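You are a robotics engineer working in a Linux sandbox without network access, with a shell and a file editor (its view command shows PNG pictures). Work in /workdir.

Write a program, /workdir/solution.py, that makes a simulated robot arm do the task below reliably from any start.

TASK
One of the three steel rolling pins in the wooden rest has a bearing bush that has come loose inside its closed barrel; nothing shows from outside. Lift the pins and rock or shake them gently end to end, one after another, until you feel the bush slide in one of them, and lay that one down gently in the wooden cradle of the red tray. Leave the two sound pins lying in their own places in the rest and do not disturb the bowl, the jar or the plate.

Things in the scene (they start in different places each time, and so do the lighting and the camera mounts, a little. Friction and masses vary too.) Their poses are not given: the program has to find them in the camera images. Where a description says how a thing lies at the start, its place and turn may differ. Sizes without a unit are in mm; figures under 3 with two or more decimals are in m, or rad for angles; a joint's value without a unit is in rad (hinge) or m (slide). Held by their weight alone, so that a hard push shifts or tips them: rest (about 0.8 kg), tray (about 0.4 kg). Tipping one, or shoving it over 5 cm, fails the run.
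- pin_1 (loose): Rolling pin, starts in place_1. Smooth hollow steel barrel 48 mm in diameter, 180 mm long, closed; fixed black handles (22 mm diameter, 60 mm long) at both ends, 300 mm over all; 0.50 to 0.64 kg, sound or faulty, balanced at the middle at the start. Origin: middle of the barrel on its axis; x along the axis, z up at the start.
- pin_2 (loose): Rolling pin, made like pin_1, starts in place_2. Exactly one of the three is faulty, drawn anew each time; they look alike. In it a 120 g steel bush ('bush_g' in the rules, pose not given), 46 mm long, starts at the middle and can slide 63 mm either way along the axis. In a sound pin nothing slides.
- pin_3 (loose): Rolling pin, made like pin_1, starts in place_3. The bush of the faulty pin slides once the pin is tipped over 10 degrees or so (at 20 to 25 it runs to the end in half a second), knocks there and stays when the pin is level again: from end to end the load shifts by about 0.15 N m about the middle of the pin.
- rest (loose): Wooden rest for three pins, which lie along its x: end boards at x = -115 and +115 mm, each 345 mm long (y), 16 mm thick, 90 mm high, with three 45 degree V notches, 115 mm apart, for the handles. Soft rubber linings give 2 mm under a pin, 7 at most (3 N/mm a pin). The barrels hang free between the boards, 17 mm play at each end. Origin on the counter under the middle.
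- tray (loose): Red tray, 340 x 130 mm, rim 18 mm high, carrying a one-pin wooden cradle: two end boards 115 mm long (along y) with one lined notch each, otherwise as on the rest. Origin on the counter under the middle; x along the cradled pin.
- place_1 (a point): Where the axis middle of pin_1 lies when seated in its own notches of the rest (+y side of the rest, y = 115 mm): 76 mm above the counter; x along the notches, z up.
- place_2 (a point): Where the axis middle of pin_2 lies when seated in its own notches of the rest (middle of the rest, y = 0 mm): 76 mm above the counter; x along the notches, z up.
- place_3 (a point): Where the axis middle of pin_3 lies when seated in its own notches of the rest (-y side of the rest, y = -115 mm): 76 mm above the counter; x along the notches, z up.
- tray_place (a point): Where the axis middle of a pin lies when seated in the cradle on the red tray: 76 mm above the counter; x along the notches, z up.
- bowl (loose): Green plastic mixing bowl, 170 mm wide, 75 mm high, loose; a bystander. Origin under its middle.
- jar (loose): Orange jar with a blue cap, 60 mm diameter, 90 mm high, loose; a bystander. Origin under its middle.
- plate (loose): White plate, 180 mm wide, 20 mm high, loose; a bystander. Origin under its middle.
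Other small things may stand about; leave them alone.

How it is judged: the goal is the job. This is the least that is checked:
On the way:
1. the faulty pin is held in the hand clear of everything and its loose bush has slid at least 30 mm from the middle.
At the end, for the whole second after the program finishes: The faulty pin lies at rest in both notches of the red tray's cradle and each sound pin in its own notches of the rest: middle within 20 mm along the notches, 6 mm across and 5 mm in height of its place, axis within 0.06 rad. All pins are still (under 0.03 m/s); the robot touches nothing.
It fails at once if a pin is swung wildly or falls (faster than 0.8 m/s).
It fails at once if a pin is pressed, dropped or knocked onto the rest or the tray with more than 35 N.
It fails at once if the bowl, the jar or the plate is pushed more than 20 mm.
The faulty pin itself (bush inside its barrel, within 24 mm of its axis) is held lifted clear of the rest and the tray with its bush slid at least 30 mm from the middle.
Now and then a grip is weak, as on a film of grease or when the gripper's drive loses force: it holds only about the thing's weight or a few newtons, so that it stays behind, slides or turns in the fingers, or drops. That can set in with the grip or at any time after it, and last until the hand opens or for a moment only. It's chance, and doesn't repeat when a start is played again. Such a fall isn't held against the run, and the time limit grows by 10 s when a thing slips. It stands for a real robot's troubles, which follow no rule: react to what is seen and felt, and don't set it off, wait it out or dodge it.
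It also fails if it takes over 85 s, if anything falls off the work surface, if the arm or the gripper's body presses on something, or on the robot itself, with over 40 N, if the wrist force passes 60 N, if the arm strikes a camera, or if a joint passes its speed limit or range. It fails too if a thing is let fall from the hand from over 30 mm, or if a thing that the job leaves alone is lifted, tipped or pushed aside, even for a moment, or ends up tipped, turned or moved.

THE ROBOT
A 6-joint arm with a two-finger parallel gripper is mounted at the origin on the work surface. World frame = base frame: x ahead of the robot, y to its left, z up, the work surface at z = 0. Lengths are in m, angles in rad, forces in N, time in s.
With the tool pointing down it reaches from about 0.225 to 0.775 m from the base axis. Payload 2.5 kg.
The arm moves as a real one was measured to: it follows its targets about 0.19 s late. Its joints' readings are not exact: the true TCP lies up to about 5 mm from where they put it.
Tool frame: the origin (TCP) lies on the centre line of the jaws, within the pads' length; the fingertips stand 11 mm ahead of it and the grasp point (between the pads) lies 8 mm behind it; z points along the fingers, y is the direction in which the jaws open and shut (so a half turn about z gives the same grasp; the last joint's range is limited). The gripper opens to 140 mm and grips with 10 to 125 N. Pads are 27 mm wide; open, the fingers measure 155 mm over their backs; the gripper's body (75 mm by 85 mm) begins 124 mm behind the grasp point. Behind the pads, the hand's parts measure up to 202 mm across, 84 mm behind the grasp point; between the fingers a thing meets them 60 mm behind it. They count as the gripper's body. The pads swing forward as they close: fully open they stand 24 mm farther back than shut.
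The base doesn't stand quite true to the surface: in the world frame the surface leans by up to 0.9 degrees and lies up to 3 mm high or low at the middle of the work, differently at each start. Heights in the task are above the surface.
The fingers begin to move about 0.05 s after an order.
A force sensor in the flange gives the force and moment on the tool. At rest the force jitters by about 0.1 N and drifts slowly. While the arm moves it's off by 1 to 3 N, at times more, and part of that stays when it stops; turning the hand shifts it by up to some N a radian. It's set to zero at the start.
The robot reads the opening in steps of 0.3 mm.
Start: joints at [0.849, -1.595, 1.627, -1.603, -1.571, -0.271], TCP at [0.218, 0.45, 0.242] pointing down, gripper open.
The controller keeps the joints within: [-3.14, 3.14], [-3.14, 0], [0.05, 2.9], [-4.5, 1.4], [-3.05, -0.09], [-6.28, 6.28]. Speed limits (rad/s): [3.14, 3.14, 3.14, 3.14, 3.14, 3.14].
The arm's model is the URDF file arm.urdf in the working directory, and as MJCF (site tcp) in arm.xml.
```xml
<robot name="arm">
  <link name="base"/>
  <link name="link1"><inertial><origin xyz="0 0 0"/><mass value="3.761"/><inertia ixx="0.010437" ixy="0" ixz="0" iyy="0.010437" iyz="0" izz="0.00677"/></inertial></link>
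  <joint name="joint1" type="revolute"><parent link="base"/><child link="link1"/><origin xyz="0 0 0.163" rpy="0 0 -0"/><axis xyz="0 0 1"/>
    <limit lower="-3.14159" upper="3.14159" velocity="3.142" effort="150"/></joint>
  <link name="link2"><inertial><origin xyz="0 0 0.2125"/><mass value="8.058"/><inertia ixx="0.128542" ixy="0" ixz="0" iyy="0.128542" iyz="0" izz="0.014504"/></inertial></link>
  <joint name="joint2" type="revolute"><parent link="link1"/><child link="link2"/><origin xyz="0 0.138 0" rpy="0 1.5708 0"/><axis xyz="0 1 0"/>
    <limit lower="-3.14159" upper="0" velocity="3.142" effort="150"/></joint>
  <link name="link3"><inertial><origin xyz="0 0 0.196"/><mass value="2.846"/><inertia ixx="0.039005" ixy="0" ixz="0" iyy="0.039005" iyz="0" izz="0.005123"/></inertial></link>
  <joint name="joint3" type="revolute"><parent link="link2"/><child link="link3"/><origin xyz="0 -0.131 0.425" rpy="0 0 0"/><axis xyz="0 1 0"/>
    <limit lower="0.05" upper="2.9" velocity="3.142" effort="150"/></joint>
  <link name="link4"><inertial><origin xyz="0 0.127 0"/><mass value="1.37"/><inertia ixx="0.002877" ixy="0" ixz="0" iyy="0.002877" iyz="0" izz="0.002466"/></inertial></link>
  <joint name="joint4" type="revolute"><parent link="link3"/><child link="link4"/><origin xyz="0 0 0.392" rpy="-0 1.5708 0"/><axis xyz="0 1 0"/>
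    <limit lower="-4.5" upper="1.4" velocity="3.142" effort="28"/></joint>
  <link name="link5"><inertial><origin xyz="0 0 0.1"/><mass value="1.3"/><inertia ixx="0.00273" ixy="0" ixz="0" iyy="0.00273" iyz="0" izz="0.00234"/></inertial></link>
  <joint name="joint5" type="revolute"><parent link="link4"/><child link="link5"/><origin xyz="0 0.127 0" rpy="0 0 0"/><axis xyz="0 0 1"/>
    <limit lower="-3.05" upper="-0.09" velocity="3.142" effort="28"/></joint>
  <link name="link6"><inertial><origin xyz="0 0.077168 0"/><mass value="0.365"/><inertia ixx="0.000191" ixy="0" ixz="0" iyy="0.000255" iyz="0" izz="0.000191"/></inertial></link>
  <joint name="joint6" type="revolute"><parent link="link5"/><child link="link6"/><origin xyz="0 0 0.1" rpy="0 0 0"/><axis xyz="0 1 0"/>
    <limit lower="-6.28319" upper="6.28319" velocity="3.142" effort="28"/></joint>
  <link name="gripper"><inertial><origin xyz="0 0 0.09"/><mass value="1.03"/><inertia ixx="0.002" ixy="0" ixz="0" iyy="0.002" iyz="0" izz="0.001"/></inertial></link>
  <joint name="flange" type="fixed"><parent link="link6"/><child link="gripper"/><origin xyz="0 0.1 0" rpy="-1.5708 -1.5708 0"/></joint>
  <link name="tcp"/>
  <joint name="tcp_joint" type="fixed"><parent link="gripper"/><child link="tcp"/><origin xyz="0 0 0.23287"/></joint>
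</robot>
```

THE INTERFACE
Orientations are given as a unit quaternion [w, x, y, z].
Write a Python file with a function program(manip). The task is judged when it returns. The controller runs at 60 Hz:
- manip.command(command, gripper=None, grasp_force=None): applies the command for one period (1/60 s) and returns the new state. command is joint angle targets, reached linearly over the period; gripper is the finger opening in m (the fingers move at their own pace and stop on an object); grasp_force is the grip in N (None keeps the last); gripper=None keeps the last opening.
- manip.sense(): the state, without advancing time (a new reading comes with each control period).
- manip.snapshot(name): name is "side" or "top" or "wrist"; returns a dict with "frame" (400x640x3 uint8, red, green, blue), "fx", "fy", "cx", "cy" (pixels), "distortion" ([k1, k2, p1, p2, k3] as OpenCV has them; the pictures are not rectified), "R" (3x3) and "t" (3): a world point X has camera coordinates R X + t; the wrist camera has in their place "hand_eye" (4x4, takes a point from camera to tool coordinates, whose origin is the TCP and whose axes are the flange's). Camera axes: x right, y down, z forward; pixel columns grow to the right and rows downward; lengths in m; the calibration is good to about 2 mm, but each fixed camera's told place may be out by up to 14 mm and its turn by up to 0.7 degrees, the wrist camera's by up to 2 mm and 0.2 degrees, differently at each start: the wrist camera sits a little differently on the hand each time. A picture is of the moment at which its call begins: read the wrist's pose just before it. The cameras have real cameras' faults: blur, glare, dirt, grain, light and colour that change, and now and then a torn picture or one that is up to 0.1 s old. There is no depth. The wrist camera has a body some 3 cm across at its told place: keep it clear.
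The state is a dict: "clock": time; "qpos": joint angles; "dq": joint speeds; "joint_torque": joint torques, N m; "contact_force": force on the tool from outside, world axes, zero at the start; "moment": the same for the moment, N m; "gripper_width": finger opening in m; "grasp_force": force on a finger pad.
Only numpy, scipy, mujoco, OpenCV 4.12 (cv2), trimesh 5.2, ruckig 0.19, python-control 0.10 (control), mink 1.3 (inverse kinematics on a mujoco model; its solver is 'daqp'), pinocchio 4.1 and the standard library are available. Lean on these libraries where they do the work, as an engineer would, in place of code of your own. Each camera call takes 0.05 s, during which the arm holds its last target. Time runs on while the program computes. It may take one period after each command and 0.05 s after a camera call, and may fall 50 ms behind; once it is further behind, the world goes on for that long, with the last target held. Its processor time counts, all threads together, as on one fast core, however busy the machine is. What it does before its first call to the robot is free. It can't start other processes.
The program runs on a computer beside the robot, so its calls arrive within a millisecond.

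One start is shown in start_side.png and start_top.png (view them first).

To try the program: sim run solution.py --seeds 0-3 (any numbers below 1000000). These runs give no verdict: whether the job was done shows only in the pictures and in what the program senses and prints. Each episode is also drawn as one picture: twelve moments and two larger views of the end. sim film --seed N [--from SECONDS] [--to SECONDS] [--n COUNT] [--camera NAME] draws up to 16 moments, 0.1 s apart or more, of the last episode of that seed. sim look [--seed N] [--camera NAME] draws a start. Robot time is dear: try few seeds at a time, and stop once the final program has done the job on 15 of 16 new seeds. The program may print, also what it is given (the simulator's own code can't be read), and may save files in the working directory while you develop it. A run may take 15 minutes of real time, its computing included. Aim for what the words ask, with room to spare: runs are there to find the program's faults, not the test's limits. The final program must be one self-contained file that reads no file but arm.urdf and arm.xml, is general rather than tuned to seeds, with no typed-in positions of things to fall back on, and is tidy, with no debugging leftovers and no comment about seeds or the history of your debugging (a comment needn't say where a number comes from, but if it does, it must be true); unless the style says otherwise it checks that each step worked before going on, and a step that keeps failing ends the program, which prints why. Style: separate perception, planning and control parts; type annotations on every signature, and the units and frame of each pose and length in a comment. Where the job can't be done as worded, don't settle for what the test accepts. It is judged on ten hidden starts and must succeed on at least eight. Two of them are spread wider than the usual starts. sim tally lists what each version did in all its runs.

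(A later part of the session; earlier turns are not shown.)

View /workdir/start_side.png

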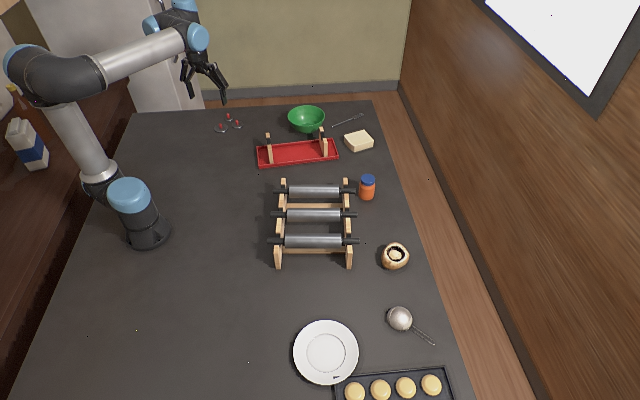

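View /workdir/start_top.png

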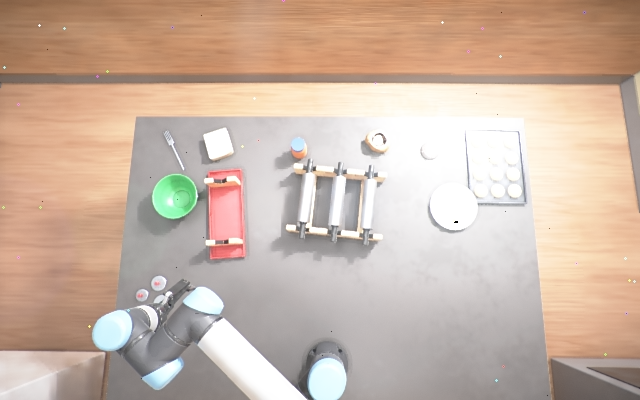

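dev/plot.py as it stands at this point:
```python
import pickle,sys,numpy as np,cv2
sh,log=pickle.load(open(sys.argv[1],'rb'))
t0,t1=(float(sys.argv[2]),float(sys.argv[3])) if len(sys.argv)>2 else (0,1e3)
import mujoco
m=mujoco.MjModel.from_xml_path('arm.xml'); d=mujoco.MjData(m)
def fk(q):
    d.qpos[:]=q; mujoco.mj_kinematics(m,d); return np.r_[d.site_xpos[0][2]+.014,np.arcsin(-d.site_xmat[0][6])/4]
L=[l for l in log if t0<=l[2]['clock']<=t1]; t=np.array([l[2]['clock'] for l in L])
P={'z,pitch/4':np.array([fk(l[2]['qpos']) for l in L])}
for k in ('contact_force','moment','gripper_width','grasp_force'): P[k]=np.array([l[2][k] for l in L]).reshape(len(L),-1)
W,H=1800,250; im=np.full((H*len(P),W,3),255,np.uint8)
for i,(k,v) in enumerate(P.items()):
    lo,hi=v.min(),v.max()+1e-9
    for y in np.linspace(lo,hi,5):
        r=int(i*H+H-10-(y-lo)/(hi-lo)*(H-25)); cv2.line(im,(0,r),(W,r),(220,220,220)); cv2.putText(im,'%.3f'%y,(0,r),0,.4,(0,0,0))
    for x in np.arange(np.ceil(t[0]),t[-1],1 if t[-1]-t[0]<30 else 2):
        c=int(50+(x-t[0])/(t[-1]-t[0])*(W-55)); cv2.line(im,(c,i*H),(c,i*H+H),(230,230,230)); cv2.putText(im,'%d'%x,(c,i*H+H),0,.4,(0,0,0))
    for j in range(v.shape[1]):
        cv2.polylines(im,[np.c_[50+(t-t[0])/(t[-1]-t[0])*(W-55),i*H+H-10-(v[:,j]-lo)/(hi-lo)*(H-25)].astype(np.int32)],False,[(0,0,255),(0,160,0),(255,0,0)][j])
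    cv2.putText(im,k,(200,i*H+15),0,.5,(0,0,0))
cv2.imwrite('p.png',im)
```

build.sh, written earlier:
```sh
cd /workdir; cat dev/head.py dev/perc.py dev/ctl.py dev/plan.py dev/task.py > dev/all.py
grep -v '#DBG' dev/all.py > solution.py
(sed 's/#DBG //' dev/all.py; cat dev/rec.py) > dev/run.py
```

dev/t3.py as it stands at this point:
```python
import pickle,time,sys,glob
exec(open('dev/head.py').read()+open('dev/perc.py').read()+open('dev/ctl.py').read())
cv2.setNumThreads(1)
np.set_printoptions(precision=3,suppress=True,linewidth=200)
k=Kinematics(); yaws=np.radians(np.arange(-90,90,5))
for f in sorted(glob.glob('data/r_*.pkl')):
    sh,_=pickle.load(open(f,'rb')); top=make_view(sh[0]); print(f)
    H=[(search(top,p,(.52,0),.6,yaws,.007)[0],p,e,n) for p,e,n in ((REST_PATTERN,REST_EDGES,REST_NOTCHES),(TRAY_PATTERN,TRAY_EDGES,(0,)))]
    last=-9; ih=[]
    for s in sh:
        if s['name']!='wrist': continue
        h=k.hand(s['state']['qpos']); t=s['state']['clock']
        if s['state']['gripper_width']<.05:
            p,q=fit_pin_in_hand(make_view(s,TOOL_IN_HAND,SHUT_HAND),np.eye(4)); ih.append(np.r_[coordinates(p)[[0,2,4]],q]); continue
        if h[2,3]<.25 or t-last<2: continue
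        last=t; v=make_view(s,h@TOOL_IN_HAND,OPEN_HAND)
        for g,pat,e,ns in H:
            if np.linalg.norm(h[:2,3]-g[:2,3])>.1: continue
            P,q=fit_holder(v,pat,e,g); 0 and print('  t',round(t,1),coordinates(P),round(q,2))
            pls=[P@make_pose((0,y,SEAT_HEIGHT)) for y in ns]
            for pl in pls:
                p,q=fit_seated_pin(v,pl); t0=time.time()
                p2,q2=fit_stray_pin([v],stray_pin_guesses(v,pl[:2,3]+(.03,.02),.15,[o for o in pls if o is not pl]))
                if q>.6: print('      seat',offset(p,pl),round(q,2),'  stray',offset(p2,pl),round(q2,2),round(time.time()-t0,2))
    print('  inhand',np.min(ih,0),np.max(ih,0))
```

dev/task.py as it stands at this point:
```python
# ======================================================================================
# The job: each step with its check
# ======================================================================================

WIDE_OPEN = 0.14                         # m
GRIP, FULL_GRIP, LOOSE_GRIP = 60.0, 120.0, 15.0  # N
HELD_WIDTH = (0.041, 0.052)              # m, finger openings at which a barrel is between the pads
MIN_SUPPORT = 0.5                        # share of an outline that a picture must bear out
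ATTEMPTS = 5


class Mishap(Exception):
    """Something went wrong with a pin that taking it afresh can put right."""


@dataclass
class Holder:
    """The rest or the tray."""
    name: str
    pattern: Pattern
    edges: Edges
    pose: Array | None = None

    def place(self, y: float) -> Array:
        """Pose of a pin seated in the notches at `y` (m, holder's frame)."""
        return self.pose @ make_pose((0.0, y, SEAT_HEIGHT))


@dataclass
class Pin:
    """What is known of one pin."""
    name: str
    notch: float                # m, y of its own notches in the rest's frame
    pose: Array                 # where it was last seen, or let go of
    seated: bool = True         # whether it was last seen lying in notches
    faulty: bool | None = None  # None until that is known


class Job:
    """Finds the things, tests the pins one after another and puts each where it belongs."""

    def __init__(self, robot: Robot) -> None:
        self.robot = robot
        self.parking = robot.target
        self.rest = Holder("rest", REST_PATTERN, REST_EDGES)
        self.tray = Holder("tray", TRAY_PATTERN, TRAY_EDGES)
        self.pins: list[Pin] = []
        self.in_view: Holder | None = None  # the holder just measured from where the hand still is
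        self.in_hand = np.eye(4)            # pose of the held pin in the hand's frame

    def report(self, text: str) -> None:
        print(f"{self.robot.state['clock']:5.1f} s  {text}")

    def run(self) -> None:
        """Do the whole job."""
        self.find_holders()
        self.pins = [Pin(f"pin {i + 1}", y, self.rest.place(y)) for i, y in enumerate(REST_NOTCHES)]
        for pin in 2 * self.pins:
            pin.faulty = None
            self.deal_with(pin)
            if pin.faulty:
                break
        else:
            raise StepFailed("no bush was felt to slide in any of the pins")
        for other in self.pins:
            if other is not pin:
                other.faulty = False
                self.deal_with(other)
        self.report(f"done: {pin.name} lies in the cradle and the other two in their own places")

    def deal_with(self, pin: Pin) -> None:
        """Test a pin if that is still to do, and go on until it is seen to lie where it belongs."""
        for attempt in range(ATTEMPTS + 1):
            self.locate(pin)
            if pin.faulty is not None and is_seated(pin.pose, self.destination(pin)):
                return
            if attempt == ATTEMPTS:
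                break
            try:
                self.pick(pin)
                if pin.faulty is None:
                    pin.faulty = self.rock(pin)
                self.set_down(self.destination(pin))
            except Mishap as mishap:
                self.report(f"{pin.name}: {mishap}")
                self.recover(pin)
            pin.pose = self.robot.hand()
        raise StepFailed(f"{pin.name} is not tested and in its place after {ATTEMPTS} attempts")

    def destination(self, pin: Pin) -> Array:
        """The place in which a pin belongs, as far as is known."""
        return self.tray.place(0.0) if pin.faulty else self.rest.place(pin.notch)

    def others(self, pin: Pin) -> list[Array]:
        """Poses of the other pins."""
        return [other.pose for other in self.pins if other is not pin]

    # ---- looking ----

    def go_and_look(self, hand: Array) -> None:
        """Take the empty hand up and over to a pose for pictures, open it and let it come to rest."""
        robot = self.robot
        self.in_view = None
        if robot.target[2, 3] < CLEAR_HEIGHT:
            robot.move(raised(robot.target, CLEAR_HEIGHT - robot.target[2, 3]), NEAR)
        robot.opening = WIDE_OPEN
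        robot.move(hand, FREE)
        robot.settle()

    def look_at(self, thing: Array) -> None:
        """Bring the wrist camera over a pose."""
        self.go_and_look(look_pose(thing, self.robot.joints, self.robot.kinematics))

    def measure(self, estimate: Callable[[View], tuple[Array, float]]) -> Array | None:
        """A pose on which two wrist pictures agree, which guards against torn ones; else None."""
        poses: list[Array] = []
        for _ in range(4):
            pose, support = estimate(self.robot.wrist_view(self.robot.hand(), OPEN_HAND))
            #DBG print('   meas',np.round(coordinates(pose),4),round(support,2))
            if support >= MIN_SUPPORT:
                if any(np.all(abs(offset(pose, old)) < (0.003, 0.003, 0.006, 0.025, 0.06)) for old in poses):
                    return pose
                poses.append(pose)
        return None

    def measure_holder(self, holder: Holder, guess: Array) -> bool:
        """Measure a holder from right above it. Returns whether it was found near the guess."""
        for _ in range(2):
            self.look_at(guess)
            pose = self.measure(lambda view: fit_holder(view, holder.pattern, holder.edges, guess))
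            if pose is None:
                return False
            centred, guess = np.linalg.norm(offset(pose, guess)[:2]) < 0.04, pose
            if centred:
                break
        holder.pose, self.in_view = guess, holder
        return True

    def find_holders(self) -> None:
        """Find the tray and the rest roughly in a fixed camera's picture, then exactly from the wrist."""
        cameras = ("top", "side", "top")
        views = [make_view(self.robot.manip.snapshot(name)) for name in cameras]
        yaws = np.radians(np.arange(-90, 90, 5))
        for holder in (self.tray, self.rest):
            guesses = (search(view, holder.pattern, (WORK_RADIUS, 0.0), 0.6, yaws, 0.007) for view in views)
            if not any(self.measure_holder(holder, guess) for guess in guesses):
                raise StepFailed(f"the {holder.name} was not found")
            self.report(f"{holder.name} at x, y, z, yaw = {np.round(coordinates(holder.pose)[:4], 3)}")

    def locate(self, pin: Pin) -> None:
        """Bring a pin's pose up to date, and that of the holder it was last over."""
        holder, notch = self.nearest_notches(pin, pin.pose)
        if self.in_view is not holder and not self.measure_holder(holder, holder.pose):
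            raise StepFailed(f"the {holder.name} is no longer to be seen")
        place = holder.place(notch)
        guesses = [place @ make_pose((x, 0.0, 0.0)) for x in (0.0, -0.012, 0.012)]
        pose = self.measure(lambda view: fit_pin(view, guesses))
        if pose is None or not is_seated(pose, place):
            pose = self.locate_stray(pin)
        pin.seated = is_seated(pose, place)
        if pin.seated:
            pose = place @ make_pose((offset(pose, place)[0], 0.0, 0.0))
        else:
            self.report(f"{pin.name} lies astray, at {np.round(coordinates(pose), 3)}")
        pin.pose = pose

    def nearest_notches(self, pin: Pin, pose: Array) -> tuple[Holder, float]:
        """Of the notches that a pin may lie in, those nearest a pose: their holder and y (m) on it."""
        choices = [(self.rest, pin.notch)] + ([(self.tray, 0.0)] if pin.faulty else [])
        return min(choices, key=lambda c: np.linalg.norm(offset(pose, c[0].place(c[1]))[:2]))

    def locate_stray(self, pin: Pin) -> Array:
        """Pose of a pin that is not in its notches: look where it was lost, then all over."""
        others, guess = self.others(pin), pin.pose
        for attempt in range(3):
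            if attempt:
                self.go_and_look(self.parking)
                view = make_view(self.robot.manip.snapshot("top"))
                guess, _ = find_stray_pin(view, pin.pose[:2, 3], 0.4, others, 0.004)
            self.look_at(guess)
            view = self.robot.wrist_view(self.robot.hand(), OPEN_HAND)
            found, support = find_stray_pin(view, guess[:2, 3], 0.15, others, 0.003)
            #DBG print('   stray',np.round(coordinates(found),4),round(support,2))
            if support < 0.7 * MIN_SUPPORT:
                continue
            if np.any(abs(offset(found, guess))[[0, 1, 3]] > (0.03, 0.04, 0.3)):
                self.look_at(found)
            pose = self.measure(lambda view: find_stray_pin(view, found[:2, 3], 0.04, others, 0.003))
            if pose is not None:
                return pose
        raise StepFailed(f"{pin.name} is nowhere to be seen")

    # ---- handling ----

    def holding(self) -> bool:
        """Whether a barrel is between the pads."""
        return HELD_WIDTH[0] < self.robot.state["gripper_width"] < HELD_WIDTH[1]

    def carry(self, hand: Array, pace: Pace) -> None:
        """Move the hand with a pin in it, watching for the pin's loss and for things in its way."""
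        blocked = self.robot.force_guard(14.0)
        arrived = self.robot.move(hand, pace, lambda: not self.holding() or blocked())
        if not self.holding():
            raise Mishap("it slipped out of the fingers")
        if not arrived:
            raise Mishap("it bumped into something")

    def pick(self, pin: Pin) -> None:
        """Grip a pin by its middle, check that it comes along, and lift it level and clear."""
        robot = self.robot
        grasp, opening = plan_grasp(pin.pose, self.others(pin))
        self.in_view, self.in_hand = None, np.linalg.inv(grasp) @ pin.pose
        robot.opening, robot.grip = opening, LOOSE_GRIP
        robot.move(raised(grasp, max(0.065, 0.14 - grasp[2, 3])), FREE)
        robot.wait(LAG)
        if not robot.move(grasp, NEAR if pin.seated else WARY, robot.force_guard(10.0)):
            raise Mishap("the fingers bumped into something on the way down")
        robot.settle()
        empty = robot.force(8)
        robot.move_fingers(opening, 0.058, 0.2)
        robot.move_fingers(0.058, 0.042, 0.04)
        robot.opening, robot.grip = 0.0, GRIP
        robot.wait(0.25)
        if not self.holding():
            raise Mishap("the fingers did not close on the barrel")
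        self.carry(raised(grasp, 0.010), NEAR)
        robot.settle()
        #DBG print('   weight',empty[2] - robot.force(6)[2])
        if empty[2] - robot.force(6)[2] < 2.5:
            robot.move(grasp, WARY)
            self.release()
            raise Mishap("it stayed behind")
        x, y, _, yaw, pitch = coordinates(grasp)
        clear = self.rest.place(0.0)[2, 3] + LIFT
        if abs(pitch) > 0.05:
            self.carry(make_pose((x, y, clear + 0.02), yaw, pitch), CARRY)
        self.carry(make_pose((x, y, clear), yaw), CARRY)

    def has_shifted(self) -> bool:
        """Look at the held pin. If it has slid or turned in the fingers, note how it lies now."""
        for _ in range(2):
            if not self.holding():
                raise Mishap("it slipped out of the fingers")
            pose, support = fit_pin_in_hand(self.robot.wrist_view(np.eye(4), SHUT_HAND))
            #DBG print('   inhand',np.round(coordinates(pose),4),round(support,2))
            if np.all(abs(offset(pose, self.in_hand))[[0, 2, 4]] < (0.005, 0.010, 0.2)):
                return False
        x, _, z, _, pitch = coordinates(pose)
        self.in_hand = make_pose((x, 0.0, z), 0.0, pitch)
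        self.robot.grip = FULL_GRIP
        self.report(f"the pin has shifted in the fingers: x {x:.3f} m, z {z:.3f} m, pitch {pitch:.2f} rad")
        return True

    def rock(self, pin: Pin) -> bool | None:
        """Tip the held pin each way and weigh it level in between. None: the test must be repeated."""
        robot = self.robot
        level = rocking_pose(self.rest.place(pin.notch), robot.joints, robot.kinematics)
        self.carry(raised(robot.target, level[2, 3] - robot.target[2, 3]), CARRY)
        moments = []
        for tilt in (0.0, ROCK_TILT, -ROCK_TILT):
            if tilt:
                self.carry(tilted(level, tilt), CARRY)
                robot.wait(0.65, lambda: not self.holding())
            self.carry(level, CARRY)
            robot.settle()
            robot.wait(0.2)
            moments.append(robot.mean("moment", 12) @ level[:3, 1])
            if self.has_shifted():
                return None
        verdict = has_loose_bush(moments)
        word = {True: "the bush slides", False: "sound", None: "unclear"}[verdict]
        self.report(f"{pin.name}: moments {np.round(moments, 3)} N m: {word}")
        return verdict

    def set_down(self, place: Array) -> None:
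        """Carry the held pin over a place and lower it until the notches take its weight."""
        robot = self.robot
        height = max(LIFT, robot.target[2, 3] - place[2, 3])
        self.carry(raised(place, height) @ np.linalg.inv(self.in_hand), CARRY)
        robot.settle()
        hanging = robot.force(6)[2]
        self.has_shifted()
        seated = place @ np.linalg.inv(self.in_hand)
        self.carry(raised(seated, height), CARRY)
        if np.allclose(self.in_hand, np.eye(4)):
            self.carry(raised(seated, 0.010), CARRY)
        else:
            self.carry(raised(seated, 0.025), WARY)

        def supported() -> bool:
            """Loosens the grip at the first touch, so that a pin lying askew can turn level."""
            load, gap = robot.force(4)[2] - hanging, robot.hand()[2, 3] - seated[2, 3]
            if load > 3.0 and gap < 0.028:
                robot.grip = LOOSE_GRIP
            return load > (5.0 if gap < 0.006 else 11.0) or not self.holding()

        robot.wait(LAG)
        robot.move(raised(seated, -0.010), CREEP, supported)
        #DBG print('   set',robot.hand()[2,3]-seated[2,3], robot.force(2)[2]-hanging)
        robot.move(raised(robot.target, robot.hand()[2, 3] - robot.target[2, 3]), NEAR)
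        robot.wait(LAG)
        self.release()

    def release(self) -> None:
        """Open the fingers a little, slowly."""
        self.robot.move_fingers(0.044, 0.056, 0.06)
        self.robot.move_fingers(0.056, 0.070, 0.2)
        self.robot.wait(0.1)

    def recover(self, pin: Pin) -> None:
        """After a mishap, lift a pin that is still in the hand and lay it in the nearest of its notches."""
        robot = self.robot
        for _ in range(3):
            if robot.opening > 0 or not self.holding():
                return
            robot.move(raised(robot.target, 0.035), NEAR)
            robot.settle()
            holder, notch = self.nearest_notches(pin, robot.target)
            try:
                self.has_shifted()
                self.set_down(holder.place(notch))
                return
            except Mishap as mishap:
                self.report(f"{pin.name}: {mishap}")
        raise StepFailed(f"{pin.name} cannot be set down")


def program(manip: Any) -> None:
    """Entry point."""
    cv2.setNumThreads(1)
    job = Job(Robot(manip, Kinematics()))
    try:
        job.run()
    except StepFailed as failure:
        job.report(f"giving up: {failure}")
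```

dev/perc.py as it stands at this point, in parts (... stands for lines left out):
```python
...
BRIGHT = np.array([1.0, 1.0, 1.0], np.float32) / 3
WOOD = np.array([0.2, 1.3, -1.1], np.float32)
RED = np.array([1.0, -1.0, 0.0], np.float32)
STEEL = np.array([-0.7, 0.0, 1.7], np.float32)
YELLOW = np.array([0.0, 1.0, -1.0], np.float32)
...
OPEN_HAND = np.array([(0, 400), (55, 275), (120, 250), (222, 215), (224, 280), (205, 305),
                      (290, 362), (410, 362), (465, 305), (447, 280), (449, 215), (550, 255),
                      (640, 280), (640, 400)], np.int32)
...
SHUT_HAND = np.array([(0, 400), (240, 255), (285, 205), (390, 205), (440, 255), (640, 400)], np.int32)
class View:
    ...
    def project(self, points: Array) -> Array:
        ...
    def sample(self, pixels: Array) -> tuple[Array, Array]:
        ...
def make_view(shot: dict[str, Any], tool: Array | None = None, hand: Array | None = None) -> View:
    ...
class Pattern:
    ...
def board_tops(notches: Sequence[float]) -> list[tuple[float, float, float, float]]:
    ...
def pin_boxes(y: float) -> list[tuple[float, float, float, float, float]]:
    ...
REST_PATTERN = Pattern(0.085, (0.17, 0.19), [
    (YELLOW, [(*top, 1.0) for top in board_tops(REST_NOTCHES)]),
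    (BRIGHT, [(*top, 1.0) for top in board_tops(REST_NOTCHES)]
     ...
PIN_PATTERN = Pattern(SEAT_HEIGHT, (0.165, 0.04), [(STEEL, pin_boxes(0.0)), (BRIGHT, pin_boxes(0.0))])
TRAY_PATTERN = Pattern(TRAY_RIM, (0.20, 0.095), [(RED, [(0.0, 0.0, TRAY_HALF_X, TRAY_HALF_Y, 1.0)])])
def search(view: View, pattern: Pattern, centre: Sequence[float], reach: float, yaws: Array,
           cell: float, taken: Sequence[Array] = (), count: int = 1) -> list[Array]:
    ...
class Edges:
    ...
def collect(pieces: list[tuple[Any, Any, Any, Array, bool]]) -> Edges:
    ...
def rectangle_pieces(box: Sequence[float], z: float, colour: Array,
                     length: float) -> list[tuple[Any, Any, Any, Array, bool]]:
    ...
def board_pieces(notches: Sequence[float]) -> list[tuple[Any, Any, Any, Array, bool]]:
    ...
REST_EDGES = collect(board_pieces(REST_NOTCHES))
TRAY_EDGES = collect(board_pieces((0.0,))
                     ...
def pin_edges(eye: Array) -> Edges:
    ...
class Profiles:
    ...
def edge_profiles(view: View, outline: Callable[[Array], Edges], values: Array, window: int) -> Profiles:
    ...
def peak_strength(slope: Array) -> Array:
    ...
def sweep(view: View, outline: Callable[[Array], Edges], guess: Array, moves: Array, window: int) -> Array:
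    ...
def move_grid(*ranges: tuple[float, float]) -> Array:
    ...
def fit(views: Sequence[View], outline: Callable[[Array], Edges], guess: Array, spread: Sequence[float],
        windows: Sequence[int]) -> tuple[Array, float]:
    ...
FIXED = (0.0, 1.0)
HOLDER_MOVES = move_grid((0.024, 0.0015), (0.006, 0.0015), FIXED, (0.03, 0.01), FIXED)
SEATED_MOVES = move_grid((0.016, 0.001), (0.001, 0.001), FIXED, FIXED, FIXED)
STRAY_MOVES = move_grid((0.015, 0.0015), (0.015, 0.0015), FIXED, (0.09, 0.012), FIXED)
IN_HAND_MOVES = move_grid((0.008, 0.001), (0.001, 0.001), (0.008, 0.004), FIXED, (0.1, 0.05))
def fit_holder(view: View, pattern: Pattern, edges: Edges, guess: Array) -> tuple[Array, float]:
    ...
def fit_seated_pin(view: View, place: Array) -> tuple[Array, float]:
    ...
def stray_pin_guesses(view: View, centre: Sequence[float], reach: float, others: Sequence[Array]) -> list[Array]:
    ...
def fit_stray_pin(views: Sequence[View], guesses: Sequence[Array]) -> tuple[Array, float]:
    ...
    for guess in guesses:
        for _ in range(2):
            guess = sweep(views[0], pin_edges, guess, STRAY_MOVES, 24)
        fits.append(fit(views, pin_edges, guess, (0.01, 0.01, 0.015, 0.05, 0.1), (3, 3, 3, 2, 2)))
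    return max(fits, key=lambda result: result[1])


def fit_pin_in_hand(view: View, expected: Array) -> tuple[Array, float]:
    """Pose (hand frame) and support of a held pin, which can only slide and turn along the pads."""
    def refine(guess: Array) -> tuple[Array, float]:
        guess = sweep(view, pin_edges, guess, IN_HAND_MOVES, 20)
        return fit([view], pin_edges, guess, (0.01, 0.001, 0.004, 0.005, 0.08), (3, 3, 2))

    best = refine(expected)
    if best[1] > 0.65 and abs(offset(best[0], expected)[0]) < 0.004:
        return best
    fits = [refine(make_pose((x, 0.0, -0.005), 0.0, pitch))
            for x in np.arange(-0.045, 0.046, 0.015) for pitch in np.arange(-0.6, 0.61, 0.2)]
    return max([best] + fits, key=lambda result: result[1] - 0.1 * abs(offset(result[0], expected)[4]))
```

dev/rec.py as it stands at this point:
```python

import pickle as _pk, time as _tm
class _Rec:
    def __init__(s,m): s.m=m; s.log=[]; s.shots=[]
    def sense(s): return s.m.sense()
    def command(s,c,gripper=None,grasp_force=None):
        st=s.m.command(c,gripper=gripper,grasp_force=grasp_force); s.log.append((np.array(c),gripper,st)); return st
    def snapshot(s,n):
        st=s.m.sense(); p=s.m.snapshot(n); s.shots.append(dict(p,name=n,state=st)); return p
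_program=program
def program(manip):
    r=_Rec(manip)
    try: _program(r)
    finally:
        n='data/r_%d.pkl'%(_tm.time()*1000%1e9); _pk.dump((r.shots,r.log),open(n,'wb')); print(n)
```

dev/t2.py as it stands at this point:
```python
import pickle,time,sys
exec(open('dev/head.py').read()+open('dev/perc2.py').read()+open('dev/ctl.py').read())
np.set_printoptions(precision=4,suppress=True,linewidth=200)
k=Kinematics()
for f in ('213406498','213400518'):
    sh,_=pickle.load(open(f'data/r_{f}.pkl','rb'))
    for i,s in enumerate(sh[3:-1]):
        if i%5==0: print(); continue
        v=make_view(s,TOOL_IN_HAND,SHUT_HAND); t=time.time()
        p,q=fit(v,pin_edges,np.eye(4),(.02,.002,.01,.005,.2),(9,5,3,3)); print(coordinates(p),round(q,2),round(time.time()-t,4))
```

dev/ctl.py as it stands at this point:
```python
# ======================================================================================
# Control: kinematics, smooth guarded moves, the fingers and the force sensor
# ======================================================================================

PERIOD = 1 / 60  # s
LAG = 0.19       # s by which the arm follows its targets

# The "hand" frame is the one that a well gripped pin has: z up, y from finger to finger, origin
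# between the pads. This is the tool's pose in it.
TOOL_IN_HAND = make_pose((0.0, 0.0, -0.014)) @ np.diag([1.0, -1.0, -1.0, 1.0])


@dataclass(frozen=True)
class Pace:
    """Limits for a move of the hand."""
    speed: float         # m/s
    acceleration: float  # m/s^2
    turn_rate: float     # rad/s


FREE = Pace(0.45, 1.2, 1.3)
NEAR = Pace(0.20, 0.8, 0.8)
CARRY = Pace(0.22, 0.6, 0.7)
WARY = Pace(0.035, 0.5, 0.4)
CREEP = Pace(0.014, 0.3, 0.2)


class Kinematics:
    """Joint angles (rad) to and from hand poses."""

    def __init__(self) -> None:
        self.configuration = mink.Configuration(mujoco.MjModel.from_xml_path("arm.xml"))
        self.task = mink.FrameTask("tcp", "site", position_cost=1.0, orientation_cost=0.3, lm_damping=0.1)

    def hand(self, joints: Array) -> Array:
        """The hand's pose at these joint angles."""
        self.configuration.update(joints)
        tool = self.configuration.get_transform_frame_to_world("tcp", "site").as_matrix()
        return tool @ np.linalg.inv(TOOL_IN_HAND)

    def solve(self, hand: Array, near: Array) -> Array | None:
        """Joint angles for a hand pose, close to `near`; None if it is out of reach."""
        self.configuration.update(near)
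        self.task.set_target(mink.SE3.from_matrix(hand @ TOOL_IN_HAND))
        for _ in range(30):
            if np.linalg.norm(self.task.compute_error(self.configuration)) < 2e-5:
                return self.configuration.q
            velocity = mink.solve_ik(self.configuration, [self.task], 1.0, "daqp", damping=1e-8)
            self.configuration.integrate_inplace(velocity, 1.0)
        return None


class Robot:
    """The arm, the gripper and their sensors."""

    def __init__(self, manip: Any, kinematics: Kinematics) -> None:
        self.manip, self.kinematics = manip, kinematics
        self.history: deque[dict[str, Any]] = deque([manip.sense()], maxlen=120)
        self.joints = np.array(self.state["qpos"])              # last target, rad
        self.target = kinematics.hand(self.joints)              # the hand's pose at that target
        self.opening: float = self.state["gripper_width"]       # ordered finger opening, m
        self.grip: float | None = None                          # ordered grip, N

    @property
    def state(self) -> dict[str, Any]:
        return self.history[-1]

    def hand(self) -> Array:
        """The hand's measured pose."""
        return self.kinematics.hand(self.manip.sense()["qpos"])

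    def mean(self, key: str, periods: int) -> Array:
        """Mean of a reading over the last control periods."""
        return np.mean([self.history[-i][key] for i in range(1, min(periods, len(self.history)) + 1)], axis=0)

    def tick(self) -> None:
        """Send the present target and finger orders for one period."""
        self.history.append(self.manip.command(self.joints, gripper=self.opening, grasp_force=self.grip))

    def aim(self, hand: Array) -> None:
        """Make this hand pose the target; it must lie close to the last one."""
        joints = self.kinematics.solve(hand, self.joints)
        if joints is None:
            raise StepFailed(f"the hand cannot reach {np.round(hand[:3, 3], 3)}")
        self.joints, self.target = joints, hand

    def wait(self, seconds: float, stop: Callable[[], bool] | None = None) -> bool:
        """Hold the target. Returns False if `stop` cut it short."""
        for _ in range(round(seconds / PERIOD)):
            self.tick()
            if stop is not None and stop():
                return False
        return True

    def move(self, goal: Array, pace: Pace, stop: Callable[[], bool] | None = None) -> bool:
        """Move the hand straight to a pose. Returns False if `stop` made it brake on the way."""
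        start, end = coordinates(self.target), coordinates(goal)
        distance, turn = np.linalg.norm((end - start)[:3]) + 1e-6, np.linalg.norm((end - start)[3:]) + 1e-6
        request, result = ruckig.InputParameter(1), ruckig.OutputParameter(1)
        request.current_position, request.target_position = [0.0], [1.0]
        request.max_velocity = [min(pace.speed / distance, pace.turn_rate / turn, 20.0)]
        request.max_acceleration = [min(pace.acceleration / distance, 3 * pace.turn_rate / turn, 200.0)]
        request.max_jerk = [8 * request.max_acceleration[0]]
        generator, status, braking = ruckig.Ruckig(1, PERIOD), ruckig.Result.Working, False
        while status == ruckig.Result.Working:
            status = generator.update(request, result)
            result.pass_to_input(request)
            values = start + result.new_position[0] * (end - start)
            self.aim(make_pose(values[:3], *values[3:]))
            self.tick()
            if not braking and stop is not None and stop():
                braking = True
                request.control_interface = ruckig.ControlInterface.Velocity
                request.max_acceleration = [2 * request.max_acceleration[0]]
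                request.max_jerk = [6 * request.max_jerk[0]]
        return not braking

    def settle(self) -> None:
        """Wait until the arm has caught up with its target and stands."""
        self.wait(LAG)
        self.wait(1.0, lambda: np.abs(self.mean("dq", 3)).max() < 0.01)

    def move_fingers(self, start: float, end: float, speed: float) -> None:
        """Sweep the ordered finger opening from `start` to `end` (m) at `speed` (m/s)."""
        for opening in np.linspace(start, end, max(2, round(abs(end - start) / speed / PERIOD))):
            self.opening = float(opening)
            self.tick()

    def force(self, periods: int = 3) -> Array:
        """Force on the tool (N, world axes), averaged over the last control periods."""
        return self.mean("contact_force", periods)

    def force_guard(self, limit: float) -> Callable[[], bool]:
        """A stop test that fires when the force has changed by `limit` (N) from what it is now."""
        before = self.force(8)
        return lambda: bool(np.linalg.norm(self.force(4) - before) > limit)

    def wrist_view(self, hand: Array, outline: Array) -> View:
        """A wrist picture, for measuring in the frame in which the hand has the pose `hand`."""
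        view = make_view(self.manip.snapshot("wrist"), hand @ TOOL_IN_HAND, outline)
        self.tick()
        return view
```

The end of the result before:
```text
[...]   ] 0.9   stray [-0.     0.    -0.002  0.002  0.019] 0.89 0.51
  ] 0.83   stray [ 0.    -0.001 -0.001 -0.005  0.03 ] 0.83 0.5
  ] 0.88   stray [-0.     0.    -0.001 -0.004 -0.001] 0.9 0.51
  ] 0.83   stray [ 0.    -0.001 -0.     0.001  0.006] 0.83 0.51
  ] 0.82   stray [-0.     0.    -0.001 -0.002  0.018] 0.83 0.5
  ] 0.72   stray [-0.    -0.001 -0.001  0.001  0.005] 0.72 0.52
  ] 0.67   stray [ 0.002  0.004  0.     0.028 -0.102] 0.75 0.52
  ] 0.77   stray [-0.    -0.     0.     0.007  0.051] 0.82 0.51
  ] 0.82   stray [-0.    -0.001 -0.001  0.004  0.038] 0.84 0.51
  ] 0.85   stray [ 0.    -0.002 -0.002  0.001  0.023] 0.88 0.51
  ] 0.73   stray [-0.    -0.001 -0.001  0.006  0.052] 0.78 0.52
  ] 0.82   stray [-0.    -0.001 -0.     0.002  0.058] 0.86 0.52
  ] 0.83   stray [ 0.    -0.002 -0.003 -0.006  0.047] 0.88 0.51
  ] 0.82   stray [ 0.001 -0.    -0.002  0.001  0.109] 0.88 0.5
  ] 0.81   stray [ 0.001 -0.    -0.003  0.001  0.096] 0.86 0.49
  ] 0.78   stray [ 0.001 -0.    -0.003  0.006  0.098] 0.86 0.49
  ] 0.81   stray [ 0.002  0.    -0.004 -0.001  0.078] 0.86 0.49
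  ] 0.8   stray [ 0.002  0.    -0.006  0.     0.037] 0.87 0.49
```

```bash
cd /workdir; python - <<'E'
s=open('dev/perc.py').read()
a=s.index("    fits = []\n    for guess in guesses"); b=s.index("def fit_pin_in_hand")
s=s[:a]+'''    def refine(guess: Array) -> tuple[Array, float]:
        for _ in range(2):
            guess = sweep(views[0], pin_edges, guess, STRAY_MOVES, 24)
        return fit(views, pin_edges, guess, (0.01, 0.01, 0.015, 0.05, 0.1), (3, 3, 3, 2, 2))

    best = max(map(refine, guesses), key=lambda result: result[1])
    nearby = [raised(best[0], rise) @ make_pose((0.0, 0.0, 0.0), 0.0, turn)
              for rise in (-0.025, 0.0, 0.025, 0.05) for turn in (-0.15, 0.0, 0.15)]
    return max([best, *map(refine, nearby)], key=lambda result: result[1])


'''+s[b:]
open('dev/perc.py','w').write(s)

s=open('dev/task.py').read()
s=s.replace('''MIN_SUPPORT = 0.5 ''','''MIN_SUPPORT = 0.55''')
s=s.replace("yaws, 0.007) for view","yaws, 0.007)[0] for view")
a=s.index("        guesses = [place @ make_pose((x"); b=s.index("    def nearest_notches")
s=s[:a]+'''        pose = self.measure(lambda view: fit_seated_pin(view, place))
        if pose is None or not is_seated(pose, place):
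            pose = self.locate_stray(pin)
        pin.seated = is_seated(pose, place)
        if pin.seated:
            pose = place @ make_pose((offset(pose, place)[0], 0.0, 0.0))
        else:
            self.report(f"{pin.name} lies astray, at x, y, z, yaw, pitch = {np.round(coordinates(pose), 3)}")
        pin.pose = pose

'''+s[b:]
a=s.index("    def locate_stray"); b=s.index("    # ---- handling")
s=s[:a]+'''    def locate_stray(self, pin: Pin) -> Array:
        """Pose of a pin that is not in its notches: look where it was lost, then all over."""
        others = self.others(pin)
        for attempt in range(3):
            centre = pin.pose
            if attempt:
                self.go_and_look(self.parking)
                view = make_view(self.robot.manip.snapshot("top"))
                centre, _ = fit_stray_pin([view], stray_pin_guesses(view, centre[:2, 3], 0.3, others))
            if self.in_view is None or np.linalg.norm(offset(centre, self.robot.target)[:2]) > 0.15:
                self.look_at(centre)
            view = self.wide_view()
            rough, support = fit_stray_pin([view], stray_pin_guesses(view, centre[:2, 3], 0.15, others))
            #DBG print('   rough',np.round(coordinates(rough),4),round(support,2))
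            if support < 0.8 * MIN_SUPPORT:
                continue
            views = []
            for side in (0.05, -0.05):
                self.look_at(rough @ make_pose((0.0, side, 0.0)))
                views.append(self.wide_view())
            pose, support = fit_stray_pin(views, [rough] + stray_pin_guesses(views[0], rough[:2, 3], 0.03, others))
            #DBG print('   stereo',np.round(coordinates(pose),4),round(support,2))
            if support >= MIN_SUPPORT:
                return pose
        raise StepFailed(f"{pin.name} is nowhere to be seen")

'''+s[b:]
s=s.replace("estimate(self.robot.wrist_view(self.robot.hand(), OPEN_HAND))","estimate(self.wide_view())")
s=s.replace('''    def measure(self''','''    def wide_view(self) -> View:
        """A picture from the wrist past the open fingers, for measuring in the world frame."""
        return self.robot.wrist_view(self.robot.hand(), OPEN_HAND)

    def measure(self''',1)
s=s.replace("SHUT_HAND))","SHUT_HAND), self.in_hand)")
s=s.replace("            #DBG print('   meas',np.round(coordinates(pose),4),round(support,2))","            #DBG if support<.68: print('   meas',np.round(coordinates(pose),4),round(support,2))")
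s=s.replace("#DBG print('   inhand'","#DBG if support<.7 or abs(pose[0,3])>.003: print('   inhand'")
open('dev/task.py','w').write(s)
s=open('dev/rec.py').read()
s=s.replace("class _Rec","np.set_printoptions(suppress=True)\nclass _Rec")
open('dev/rec.py','w').write(s)
E
sh dev/build.sh; sim run dev/run.py --seeds 4,6,7,8
```

```text
seed 4: ran (65.31 s, 0.17 s of it while the program computed)
  peaks (forces smoothed over 0.04 s; joint_speed as a share of its limit): {'wrist_N': 7.1, 'joint_speed': 0.33}
  printed:
      2.1 s  tray at x, y, z, yaw = [ 0.565  0.169  0.005 -0.136]
      4.0 s  rest at x, y, z, yaw = [ 0.622 -0.197  0.002 -0.174]
       weight 7.33987590248546
     16.4 s  pin 1: moments [-0.006  0.003  0.01 ] N m: sound
       set -0.00012001957816115683 7.749172848596195
       weight 6.199328670856001
     34.7 s  pin 2: moments [-0.01   0.003 -0.004] N m: sound
       set -0.00029731608295201217 8.087394962722968
       weight 5.710684603276703
     53.1 s  pin 3: moments [ 0.005  0.067 -0.088] N m: the bush slides
       set -0.004449246418904887 8.075097224306193
     63.9 s  done: pin 3 lies in the cradle and the other two in their own places
    data/r_214326431.pkl
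seed 6: ran (46.18 s, 0.15 s of it while the program computed)
  peaks (forces smoothed over 0.04 s; joint_speed as a share of its limit): {'wrist_N': 7.62, 'joint_speed': 0.38}
  printed:
      2.0 s  tray at x, y, z, yaw = [ 0.427  0.349  0.01  -0.075]
      4.0 s  rest at x, y, z, yaw = [ 0.425 -0.043  0.007 -0.059]
       weight 6.434616282010721
     16.4 s  pin 1: moments [-0.042 -0.044 -0.051] N m: sound
       set 0.0010355569857830454 7.014547288394311
       weight 5.47364815914137
     34.5 s  pin 2: moments [-0.026  0.058 -0.134] N m: the bush slides
       set -0.0015577980154549836 7.917601301928655
     44.8 s  done: pin 2 lies in the cradle and the other two in their own places
    data/r_214295077.pkl
seed 7: ran (27.04 s, 0.51 s of it while the program computed)
  peaks (forces smoothed over 0.04 s; joint_speed as a share of its limit): {'wrist_N': 6.66, 'joint_speed': 0.31}
  printed:
      1.9 s  tray at x, y, z, yaw = [0.478 0.361 0.008 0.123]
      3.8 s  rest at x, y, z, yaw = [ 0.536 -0.016  0.001 -0.117]
       weight 5.530701486828651
       inhand [ 0.0038  0.0002 -0.0047  0.0005  0.1657] 0.79
       inhand [ 0.0038  0.0002 -0.0046  0.0004  0.1634] 0.77
     16.4 s  pin 1: moments [-0.008  0.07  -0.064] N m: the bush slides
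       inhand [ 0.004   0.0002 -0.0077 -0.0001  0.1039] 0.8
       set 0.004919047515307057 8.494399934602585
     25.7 s  done: pin 1 lies in the cradle and the other two in their own places
    data/r_214263197.pkl
seed 8: ran (27.19 s, 0.09 s of it while the program computed)
  peaks (forces smoothed over 0.04 s; joint_speed as a share of its limit): {'wrist_N': 7.63, 'joint_speed': 0.33}
  printed:
      2.0 s  tray at x, y, z, yaw = [ 0.575  0.361  0.003 -0.06 ]
      3.9 s  rest at x, y, z, yaw = [0.567 0.023 0.    0.105]
       weight 4.956638334738502
     16.3 s  pin 1: moments [-0.001  0.081 -0.071] N m: the bush slides
       set -0.0029875316092088933 6.944962291498612
     25.9 s  done: pin 1 lies in the cradle and the other two in their own places
    data/r_214254258.pkl
seed 4 drawn, picture: /workdir/pics/film_19_4.png
seed 6 drawn, picture: /workdir/pics/film_19_6.png
seed 7 drawn, picture: /workdir/pics/film_19_7.png
seed 8 drawn, picture: /workdir/pics/film_19_8.png
4 run
```

```bash
cd /workdir; python dev/plot.py data/r_214263197.pkl 4 24; python -c "
import pickle,cv2,numpy as np
sh,_=pickle.load(open('data/r_214263197.pkl','rb')); I=[s['frame'][...,::-1] for s in sh if s['state']['gripper_width']<.05]
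cv2.imwrite('m.png',np.hstack([i[:,120:540] for i in I]))"
```

View /workdir/p.png

View /workdir/m.png

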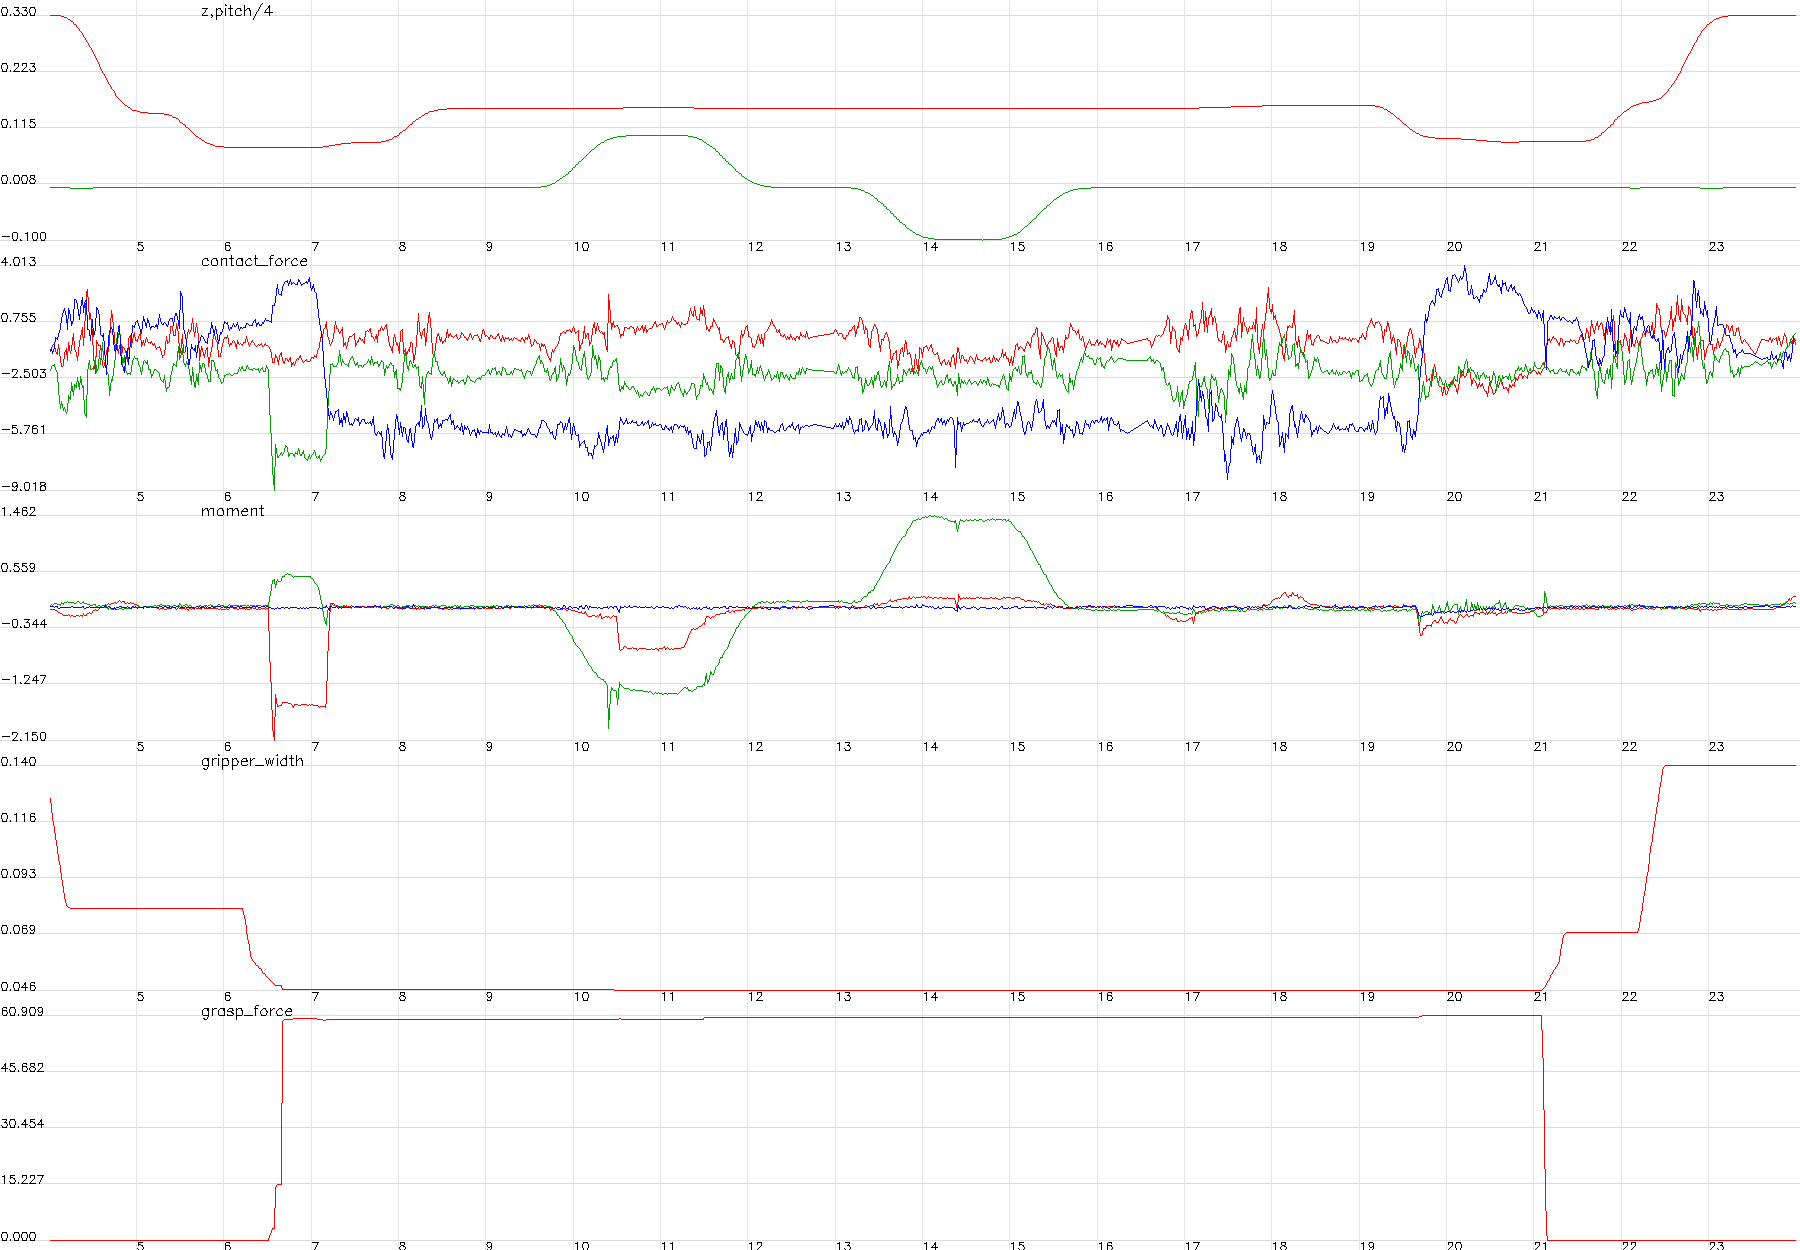

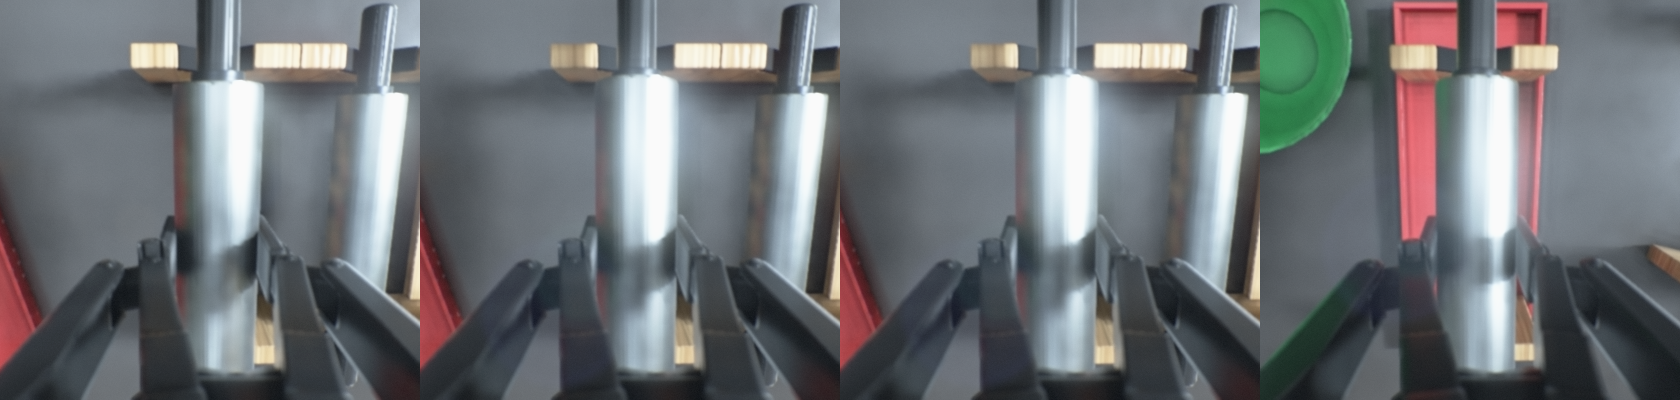

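```bash
cd /workdir; python - <<'E'
s=open('dev/task.py').read()
a=s.index("    def set_down"); b=s.index("    def release")
s=s[:a]+'''    def set_down(self, place: Array) -> None:
        """Carry the held pin over a place and lower it until the notches take its weight."""
        robot = self.robot
        above = raised(place, max(LIFT, robot.target[2, 3] - place[2, 3]))
        if not np.allclose(above @ np.linalg.inv(self.in_hand), robot.target, atol=1e-3):
            self.carry(above @ np.linalg.inv(self.in_hand), CARRY)
            robot.settle()
            if self.has_shifted():
                self.carry(above @ np.linalg.inv(self.in_hand), CARRY)
                robot.settle()
        hanging = robot.force(6)[2]
        seated = place @ np.linalg.inv(self.in_hand)
        self.carry(raised(seated, 0.028), CARRY if np.allclose(self.in_hand, np.eye(4)) else WARY)

        def supported() -> bool:
            """Eases the grip at the first touch, so that a pin that hangs askew can turn level."""
            load, gap = robot.force(4)[2] - hanging, robot.hand()[2, 3] - seated[2, 3]
            if load > 3.5 and gap < 0.028:
                robot.opening = self.light_width
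            return load > (5.0 if gap < 0.006 else 11.0) or not self.holding()

        if robot.move(raised(seated, 0.008), WARY, supported):
            robot.move(raised(seated, -0.012), CREEP, supported)
        #DBG print('   set',round(robot.hand()[2,3]-seated[2,3],4), round(robot.force(2)[2]-hanging,1), robot.state['grasp_force'])
        robot.move(raised(robot.target, robot.hand()[2, 3] - robot.target[2, 3]), NEAR)
        robot.wait(LAG)
        self.release()

'''+s[b:]
s=s.replace('''        robot.opening, robot.grip = 0.0, GRIP
''','''        self.light_width = robot.state["gripper_width"]
        robot.opening, robot.grip = 0.0, GRIP
''').replace('move_fingers(0.058, 0.042, 0.04)','move_fingers(0.058, 0.040, 0.04)')
s=s.replace('''held pin in the hand's frame
''','''held pin in the hand's frame
        self.light_width = 2 * BARREL_RADIUS  # m, finger opening at which it is held only lightly
''')
s=s.replace("move_fingers(0.044, 0.056","move_fingers(0.047, 0.056").replace("robot.wait(0.65,","robot.wait(0.55,").replace('LOOSE_GRIP','LIGHT_GRIP')
s=s.replace("#DBG print('   weight',empty[2] - robot.force(6)[2])","#DBG print('   weight',round(empty[2] - robot.force(6)[2],1),self.light_width)")
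open('dev/task.py','w').write(s)
s=open('dev/ctl.py').read()
s=s.replace("CARRY = Pace(0.22, 0.6, 0.7)","CARRY = Pace(0.22, 0.6, 0.8)")
s=s.replace('''        request, result = ruckig''','''        if distance < 1e-4 and turn < 1e-3:
            return True
        request, result = ruckig''')
open('dev/ctl.py','w').write(s)
E
cat > dev/inject.py <<'E'

_cmd=_Rec.command
def _inj(s,c,gripper=None,grasp_force=None):
    t=s.m.sense()['clock']
    for a,b,w in FAULTS:
        if a<=t<b and gripper==0.0: gripper=w
    return _cmd(s,c,gripper,grasp_force)
_Rec.command=_inj
E
cat > dev/inj.sh <<'E'
cd /workdir; (cat dev/run.py; echo "FAULTS=$2"; cat dev/inject.py) > dev/inj_$3.py; sim run dev/inj_$3.py --seeds $1
E
sh dev/build.sh; sh dev/inj.sh 8 "[(10.5,10.9,.056)]" a > a.txt & sh dev/inj.sh 7 "[(16.45,16.9,.056)]" b > b.txt & sh dev/inj.sh 3 "[(8.5,20,.0478)]" c >c.txt; wait; cat a.txt b.txt c.txt
```

```text
seed 8: ran (35.2 s, 0.08 s of it while the program computed)
  peaks (forces smoothed over 0.04 s; joint_speed as a share of its limit): {'wrist_N': 7.29, 'joint_speed': 0.35}
  printed:
      2.0 s  tray at x, y, z, yaw = [ 0.575  0.361  0.003 -0.06 ]
      3.9 s  rest at x, y, z, yaw = [0.567 0.023 0.    0.105]
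       weight 5.1 0.04758
     10.6 s  pin 1: it slipped out of the fingers
       weight 5.0 0.04758
     24.3 s  pin 1: moments [ 0.064  0.076 -0.066] N m: the bush slides
       set -0.0031 6.4 16.26338046076853
     33.9 s  done: pin 1 lies in the cradle and the other two in their own places
    data/r_214457382.pkl
seed 8 drawn, picture: /workdir/pics/film_21_8.png
1 run
seed 7: ran (40.94 s, 1.66 s of it while the program computed)
  peaks (forces smoothed over 0.04 s; joint_speed as a share of its limit): {'wrist_N': 11.01, 'joint_speed': 0.34}
  printed:
      1.9 s  tray at x, y, z, yaw = [0.478 0.361 0.008 0.123]
      3.8 s  rest at x, y, z, yaw = [ 0.536 -0.016  0.001 -0.117]
       weight 5.6 0.04758
     15.5 s  pin 1: moments [-0.006  0.063 -0.092] N m: the bush slides
     16.8 s  pin 1: it slipped out of the fingers
       meas [ 0.49    0.3741  0.0833  0.0656 -0.0002] 0.32
       meas [ 0.4901  0.373   0.0833  0.0655 -0.0002] 0.33
       meas [ 0.4901  0.3731  0.0833  0.0655 -0.0002] 0.32
       meas [ 0.4901  0.3731  0.0833  0.0655 -0.0002] 0.32
       rough [ 0.4985  0.2496  0.0285  0.1788 -0.0251] 0.84
       stereo [0.4985 0.2496 0.0282 0.1716 0.0037] 0.84
     21.8 s  pin 1 lies astray, at x, y, z, yaw, pitch = [0.498 0.25  0.028 0.172 0.004]
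       weight 6.1 0.047275
       set -0.0021 7.1 14.578537226188928
     39.6 s  done: pin 1 lies in the cradle and the other two in their own places
    data/r_214462116.pkl
seed 7 drawn, picture: /workdir/pics/film_22_7.png
1 run
seed 3: ran (45.17 s, 0.88 s of it while the program computed)
  peaks (forces smoothed over 0.04 s; joint_speed as a share of its limit): {'wrist_N': 44.24, 'joint_speed': 0.37}
  printed:
      2.0 s  tray at x, y, z, yaw = [ 0.536  0.23   0.001 -0.144]
      4.0 s  rest at x, y, z, yaw = [ 0.572 -0.156 -0.003  0.024]
       weight 6.7 0.04758
       inhand [ 0.0213 -0.0002 -0.0093  0.0003  0.6686] 0.73
       inhand [ 0.0204 -0.0002 -0.0092  0.0003  0.6616] 0.73
     12.8 s  the pin has shifted in the fingers: x 0.020 m, z -0.009 m, pitch 0.66 rad
       inhand [-0.0182 -0.0013 -0.0123 -0.0008  0.7138] 0.43
       inhand [-0.0232 -0.0015 -0.0048 -0.0017 -0.0422] 0.5
     15.1 s  the pin has shifted in the fingers: x -0.023 m, z -0.005 m, pitch -0.04 rad
       set 0.0154 32.8 14.524001536150593
       weight 7.2 0.048494999999999996
     34.0 s  pin 1: moments [ 0.053  0.047 -0.096] N m: the bush slides
       set -0.0028 7.8 15.687202205881476
     43.9 s  done: pin 1 lies in the cradle and the other two in their own places
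    data/r_214467002.pkl
seed 3 drawn, picture: /workdir/pics/film_20_3.png
1 run
```

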